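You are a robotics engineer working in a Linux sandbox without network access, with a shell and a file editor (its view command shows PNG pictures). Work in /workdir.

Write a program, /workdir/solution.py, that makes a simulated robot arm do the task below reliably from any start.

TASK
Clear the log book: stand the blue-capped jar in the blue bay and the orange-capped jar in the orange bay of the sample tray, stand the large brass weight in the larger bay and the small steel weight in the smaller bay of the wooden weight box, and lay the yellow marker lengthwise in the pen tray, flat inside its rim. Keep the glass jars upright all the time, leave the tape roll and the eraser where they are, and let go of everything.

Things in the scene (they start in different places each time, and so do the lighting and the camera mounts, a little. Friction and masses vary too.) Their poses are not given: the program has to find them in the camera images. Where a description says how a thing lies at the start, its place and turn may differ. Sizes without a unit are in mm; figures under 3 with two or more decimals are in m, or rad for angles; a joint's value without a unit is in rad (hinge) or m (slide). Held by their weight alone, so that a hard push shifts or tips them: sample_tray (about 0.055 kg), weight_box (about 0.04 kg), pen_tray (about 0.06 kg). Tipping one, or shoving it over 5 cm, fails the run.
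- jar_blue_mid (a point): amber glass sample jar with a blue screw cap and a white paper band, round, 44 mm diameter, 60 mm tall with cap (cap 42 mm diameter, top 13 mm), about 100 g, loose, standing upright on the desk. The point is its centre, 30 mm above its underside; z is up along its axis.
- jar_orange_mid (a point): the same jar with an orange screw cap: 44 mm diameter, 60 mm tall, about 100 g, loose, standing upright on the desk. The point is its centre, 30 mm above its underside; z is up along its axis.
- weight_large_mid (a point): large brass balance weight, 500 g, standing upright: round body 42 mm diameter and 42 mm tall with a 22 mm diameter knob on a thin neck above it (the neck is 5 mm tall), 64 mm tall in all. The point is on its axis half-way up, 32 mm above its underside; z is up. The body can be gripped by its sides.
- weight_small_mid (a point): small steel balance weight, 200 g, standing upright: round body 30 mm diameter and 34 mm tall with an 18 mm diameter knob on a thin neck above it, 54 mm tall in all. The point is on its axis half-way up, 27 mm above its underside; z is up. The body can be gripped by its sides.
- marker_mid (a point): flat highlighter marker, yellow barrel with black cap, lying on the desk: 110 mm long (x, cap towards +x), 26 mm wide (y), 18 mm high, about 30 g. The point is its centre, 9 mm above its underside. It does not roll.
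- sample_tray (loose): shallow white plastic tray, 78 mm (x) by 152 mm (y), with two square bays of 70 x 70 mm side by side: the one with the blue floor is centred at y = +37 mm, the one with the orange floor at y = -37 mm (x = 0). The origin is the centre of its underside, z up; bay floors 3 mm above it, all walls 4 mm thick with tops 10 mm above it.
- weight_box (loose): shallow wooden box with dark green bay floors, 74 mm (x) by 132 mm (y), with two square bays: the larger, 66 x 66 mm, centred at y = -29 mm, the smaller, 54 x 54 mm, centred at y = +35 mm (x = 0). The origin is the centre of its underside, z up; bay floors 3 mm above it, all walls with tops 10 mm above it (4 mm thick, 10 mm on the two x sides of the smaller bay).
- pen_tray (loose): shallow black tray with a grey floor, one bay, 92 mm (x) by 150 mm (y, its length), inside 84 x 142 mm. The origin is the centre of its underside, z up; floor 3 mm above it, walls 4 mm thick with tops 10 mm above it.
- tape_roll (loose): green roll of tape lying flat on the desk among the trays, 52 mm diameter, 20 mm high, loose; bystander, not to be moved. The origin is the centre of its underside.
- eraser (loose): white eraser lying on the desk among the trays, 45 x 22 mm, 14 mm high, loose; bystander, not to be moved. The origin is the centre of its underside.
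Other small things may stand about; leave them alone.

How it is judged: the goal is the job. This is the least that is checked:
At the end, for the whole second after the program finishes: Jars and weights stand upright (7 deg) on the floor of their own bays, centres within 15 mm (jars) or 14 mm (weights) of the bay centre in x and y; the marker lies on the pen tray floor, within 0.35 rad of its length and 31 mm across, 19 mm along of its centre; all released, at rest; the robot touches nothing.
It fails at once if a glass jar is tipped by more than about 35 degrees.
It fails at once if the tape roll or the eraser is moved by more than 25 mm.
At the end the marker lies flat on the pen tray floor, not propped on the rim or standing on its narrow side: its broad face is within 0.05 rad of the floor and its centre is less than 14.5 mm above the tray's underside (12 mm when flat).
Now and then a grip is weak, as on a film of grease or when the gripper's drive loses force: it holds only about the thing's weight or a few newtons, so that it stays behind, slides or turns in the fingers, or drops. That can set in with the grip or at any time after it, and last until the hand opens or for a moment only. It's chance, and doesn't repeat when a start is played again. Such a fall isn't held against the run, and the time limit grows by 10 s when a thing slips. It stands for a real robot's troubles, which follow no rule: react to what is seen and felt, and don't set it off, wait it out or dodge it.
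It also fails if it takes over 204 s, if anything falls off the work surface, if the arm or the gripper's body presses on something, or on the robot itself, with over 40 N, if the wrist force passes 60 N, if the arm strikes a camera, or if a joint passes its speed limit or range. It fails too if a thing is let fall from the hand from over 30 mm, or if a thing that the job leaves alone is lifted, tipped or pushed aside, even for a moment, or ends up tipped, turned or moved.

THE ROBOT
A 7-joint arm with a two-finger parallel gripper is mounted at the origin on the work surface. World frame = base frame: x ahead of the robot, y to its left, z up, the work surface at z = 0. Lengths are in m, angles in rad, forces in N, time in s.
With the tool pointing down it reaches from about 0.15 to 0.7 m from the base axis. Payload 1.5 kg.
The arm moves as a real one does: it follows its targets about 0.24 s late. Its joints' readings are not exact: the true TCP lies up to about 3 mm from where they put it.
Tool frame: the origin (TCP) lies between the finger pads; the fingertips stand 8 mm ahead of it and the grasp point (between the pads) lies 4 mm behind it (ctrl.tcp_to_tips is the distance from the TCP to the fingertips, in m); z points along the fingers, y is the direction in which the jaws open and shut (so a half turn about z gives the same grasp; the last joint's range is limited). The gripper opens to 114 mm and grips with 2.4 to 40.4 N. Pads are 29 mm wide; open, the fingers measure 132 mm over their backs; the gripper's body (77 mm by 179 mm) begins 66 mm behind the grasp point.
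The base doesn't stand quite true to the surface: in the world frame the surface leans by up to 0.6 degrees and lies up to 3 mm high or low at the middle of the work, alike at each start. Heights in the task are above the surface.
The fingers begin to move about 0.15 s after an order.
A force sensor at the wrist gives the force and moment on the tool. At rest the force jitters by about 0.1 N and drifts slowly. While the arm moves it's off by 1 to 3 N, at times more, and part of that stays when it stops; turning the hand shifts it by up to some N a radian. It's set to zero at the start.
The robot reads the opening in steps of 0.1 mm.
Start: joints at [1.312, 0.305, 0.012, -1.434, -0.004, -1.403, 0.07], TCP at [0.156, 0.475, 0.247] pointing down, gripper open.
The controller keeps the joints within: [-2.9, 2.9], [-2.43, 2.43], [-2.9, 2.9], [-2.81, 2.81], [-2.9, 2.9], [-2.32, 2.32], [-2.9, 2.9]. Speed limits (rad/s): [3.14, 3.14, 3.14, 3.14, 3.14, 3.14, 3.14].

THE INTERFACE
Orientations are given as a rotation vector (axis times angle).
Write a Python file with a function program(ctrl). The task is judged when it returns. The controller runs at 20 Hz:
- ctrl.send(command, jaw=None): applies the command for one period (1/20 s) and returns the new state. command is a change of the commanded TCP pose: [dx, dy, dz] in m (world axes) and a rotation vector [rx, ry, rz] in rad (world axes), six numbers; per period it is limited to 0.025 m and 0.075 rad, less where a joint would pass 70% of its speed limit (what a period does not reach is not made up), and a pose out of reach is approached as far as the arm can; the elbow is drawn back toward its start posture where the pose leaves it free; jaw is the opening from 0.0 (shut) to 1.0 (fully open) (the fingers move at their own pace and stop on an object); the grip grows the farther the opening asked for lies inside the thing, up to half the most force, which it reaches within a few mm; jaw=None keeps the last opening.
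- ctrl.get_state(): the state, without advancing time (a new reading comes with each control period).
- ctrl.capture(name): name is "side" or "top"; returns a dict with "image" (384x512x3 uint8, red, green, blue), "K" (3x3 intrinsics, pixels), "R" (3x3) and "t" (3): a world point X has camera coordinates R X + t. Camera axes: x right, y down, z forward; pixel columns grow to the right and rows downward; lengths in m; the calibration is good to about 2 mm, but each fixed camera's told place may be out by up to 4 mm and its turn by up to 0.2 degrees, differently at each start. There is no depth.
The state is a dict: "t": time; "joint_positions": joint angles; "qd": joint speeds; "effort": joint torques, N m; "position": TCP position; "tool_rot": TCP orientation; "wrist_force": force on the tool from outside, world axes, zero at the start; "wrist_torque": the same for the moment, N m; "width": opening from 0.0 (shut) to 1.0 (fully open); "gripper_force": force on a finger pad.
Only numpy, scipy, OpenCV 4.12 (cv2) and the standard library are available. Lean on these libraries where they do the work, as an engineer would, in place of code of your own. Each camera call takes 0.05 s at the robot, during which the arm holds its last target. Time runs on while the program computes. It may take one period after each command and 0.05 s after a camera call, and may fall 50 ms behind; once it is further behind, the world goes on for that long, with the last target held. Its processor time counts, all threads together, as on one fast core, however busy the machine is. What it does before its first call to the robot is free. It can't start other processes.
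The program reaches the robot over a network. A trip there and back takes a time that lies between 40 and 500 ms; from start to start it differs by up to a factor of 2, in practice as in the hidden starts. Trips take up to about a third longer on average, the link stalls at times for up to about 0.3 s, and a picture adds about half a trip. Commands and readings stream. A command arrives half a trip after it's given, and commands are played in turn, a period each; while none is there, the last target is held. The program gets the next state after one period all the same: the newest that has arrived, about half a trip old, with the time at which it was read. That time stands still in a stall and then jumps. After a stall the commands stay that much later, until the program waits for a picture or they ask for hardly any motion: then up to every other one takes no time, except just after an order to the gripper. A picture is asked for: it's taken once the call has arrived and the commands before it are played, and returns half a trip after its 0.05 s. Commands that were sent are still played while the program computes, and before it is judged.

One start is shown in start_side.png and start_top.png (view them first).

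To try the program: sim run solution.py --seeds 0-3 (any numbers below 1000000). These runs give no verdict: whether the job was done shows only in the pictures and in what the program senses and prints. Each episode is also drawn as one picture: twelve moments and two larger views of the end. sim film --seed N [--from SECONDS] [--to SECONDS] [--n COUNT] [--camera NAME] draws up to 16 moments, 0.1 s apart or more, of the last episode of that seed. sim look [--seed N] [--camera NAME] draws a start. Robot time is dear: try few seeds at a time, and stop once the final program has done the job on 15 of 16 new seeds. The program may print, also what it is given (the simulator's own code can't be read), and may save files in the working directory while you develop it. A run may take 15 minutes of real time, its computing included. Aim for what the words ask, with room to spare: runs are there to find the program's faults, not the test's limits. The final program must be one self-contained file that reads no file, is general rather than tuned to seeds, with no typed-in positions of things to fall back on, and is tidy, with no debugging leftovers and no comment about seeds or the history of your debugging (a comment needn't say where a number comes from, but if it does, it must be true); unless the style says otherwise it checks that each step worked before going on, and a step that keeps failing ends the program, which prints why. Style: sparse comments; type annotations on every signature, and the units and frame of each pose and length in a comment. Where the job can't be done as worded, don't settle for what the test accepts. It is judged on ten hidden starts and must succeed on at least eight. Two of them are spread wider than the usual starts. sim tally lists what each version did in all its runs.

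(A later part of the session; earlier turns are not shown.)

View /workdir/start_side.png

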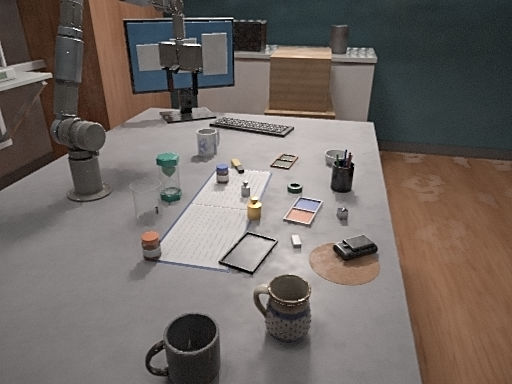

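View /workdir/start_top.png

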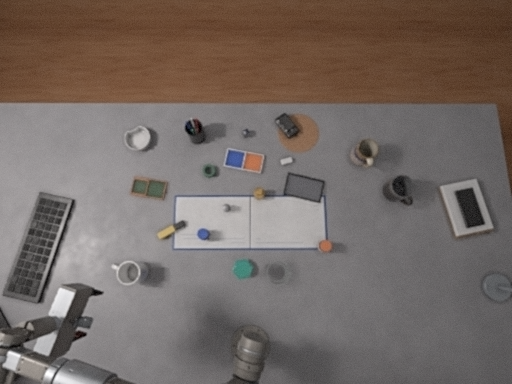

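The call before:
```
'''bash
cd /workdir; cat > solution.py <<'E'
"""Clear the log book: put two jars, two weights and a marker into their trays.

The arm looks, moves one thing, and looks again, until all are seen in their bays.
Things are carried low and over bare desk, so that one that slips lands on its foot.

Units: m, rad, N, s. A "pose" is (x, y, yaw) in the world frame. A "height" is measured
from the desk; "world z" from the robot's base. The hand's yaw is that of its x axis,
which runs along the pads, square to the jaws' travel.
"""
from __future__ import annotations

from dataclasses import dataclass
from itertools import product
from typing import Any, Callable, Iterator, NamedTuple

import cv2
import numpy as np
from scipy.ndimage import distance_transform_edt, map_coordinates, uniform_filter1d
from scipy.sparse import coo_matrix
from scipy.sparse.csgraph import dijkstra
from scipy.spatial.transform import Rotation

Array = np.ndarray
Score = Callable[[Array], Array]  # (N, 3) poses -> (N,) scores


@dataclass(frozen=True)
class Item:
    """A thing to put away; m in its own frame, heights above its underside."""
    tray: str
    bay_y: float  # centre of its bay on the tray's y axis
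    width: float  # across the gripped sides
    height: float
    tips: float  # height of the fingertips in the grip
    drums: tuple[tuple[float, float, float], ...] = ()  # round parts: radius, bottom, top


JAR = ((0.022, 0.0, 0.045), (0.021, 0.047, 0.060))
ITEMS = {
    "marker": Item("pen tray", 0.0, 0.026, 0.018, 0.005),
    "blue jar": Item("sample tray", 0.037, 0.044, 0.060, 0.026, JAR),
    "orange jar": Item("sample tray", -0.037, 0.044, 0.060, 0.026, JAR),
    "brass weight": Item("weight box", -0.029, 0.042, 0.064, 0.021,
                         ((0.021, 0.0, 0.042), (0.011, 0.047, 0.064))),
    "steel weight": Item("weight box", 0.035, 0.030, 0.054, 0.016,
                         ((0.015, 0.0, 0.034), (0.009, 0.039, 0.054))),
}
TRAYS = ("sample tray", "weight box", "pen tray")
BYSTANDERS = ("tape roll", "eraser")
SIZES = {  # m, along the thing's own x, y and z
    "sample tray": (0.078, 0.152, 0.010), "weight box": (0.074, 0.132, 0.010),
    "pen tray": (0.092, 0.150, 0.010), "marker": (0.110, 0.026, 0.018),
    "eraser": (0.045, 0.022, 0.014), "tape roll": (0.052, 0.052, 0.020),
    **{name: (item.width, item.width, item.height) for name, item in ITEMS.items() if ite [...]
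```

View /workdir/v0.png

View /workdir/v1.png

```text
['sample tray', 'weight box', 'pen tray', 'pen tray2', 'marker', 'blue jar', 'orange jar', 'brass weight', 'tape roll', 'eraser', 'steel weight', 'steel weight2']
0 0.62 0.81 0.73 0.25 0.73 0.71 0.64 0.58 0.7 0.9 0.83 0.41 2.5 [(78, 66, (0.5), (1.3)), (41, 84, (0.0), (0.0)), (41, 84, (0.5), (0.5)), (50, 82, (0.3), (0.3)), (45, 70, (0.0), (-1.0))]
1 0.62 0.78 0.51 0.19 0.68 0.64 0.67 0.59 0.73 0.91 0.93 0.47 2.4 [(78, 56, (-0.7), (-1.5)), (41, 84, (0.3), (0.3)), (41, 84, (-2.9), (-1.8)), (50, 82, (0.0), (0.0)), (45, 70, (0.3), (1.0))]
2 0.66 0.76 0.66 0.27 0.75 0.73 0.55 0.58 0.74 0.98 0.72 0.5 2.4 [(32, 66, (-1.2), (1.4)), (41, 84, (0.3), (0.3)), (41, 84, (0.8), (0.8)), (50, 82, (0.5), (0.5)), (45, 70, (0.0), (0.8))]
3 0.67 0.65 0.69 0.31 0.77 0.64 0.66 0.59 0.77 0.81 0.76 0.39 2.4 [(32, 66, (0.7), (1.6)), (41, 84, (1.0), (1.0)), (41, 84, (1.0), (1.0)), (50, 82, (0.0), (0.0)), (45, 70, (0.0), (1.0))]
4 0.65 0.71 0.61 0.23 0.71 0.6 0.69 0.6 0.71 0.82 0.69 0.44 2.6 [(32, 66, (1.1), (1.5)), (41, 84, (0.5), (0.5)), (41, 84, (-1.3), (-1.3)), (50, 82, (0.5), (0.5)), (45, 70, (0.0), (1.0))]
5 0.59 0.7 0.62 0.25 0.72 0.68 0.68 0.6 0.82 0.92 0.73 0.34 2.5 [(32, 66, (0.1), (1.4)), (41, 84, (0.3), (0.3)), (41, 84, (0.8), (0.8)), (50, 82, (0.0), (0.0)), (45, 70, (-2.6), (-2.4))]
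6 0.58 0.61 0.65 0.23 0.61 0.57 0.54 0.42 0.49 0.85 0.69 0.41 2.3 [(78, 56, (0.6), (1.8)), (41, 84, (0.5), (0.5)), (41, 84, (-1.0), (-1.0)), (50, 82, (0.3), (0.3)), (45, 70, (0.0), (1.0))]
7 0.65 0.73 0.7 0.25 0.72 0.74 0.64 0.56 0.7 0.61 0.73 0.41 2.5 [(32, 66, (-0.1), (1.4)), (41, 84, (0.0), (0.0)), (41, 84, (-1.0), (-1.0)), (50, 82, (-0.3), (-0.3)), (45, 70, (-2.9), (-1.8))]
8 0.66 0.69 0.7 0.29 0.74 0.69 0.6 0.57 0.75 0.94 0.69 0.43 2.6 [(32, 66, (0.2), (1.4)), (41, 84, (0.5), (0.5)), (41, 84, (-2.9), (-2.1)), (50, 82, (0.0), (0.0)), (45, 70, (0.3), (1.0))]
9 0.53 0.73 0.57 0.3 0.7 0.72 0.61 0.54 0.73 0.92 0.82 0.6 2.5 [(32, 66, (0.6), (1.3)), (41, 84, (-0.3), (-0.3)), (41, 84, (1.0), (1.0)), (50, 82, (0.0), (0.0)), (45, 70, (0.0), (-0.8))]
10 0.58 0.66 0.62 0.28 0.7 0.6 0.57 0.46 0.63 0.86 0.7 0.48 2.6 [(32, 66, (1.1), (1.5)), (41, 84, (-0.3), (-0.3)), (41, 84, (0.8), (0.8)), (50, 82, (0.3), (0.3)), (45, 70, (0.0), (-0.8))]
11 0.72 0.68 0.47 0.19 0.73 0.75 0.68 0.58 0.63 0.75 0.84 0.39 2.6 [(32, 66, (0.1), (1.6)), (41, 84, (-2.9), (-2.9)), (41, 84, (0.8), (0.8)), (50, 82, (0.3), (0.3)), (45, 70, (0.0), (1.0))]
12 0.61 0.77 0.72 0.24 0.75 0.68 0.62 0.56 0.71 0.85 0.82 0.4 2.6 [(78, 66, (1.3), (1.6)), (41, 84, (0.3), (0.3)), (41, 84, (0.8), (0.8)), (50, 82, (-0.3), (-0.3)), (45, 70, (0.0), (1.0))]
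13 0.52 0.51 0.63 0.24 0.64 0.62 0.55 0.54 0.59 0.82 0.84 0.35 2.4 [(78, 66, (-0.2), (-1.4)), (41, 84, (-0.3), (-0.3)), (41, 84, (0.8), (0.8)), (50, 82, (-0.5), (-0.5)), (45, 70, (0.3), (0.8))]
14 0.67 0.5 0.45 0.27 0.7 0.8 0.64 0.58 0.53 0.89 0.56 0.46 2.4 [(32, 66, (1.8), (1.3)), (41, 84, (-0.3), (-0.3)), (41, 84, (-0.5), (-0.8)), (50, 82, (-0.5), (-0.5)), (45, 70, (-0.3), (-1.0))]
15 0.64 0.31 0.56 0.18 0.56 0.63 0.62 0.45 0.42 0.91 0.71 0.38 2.2 [(32, 66, (1.3), (1.8)), (41, 84, (-2.6), (-2.6)), (41, 84, (-1.3), (-1.3)), (50, 82, (-0.3), (-0.3)), (45, 70, (0.3), (1.0))]
16 0.67 0.77 0.71 0.27 0.73 0.76 0.7 0.6 0.57 0.89 0.68 0.4 2.5 [(32, 66, (0.6), (1.7)), (41, 84, (0.3), (0.3)), (41, 84, (2.6), (2.1)), (50, 82, (-0.5), (-0.5)), (45, 70, (-0.3), (-0.8))]
17 0.62 0.49 0.59 0.22 0.68 0.54 0.62 0.49 0.44 0.83 0.67 0.42 2.1 [(32, 56, (-1.4), (-1.5)), (41, 84, (0.8), (0.8)), (41, 84, (-2.6), (-2.4)), (50, 82, (0.0), (0.0)), (45, 70, (0.0), (-1.0))]
18 0.69 0.53 0.59 0.25 0.73 0.79 0.6 0.62 0.74 0.97 0.78 0.4 2.5 [(32, 66, (-1.9), (-1.4)), (41, 84, (0.3), (0.3)), (41, 84, (0.8), (0.8)), (50, 82, (0.5), (0.5)), (45, 70, (-0.3), (-1.0))]
19 0.59 0.37 0.66 0.28 0.74 0.68 0.59 0.47 0.47 0.94 0.81 0.44 2.1 [(32, 66, (0.1), (1.5)), (41, 84, (-0.3), (-0.3)), (41, 84, (1.3), (1.3)), (50, 82, (0.3), (0.3)), (45, 70, (-0.3), (-1.0))]
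```

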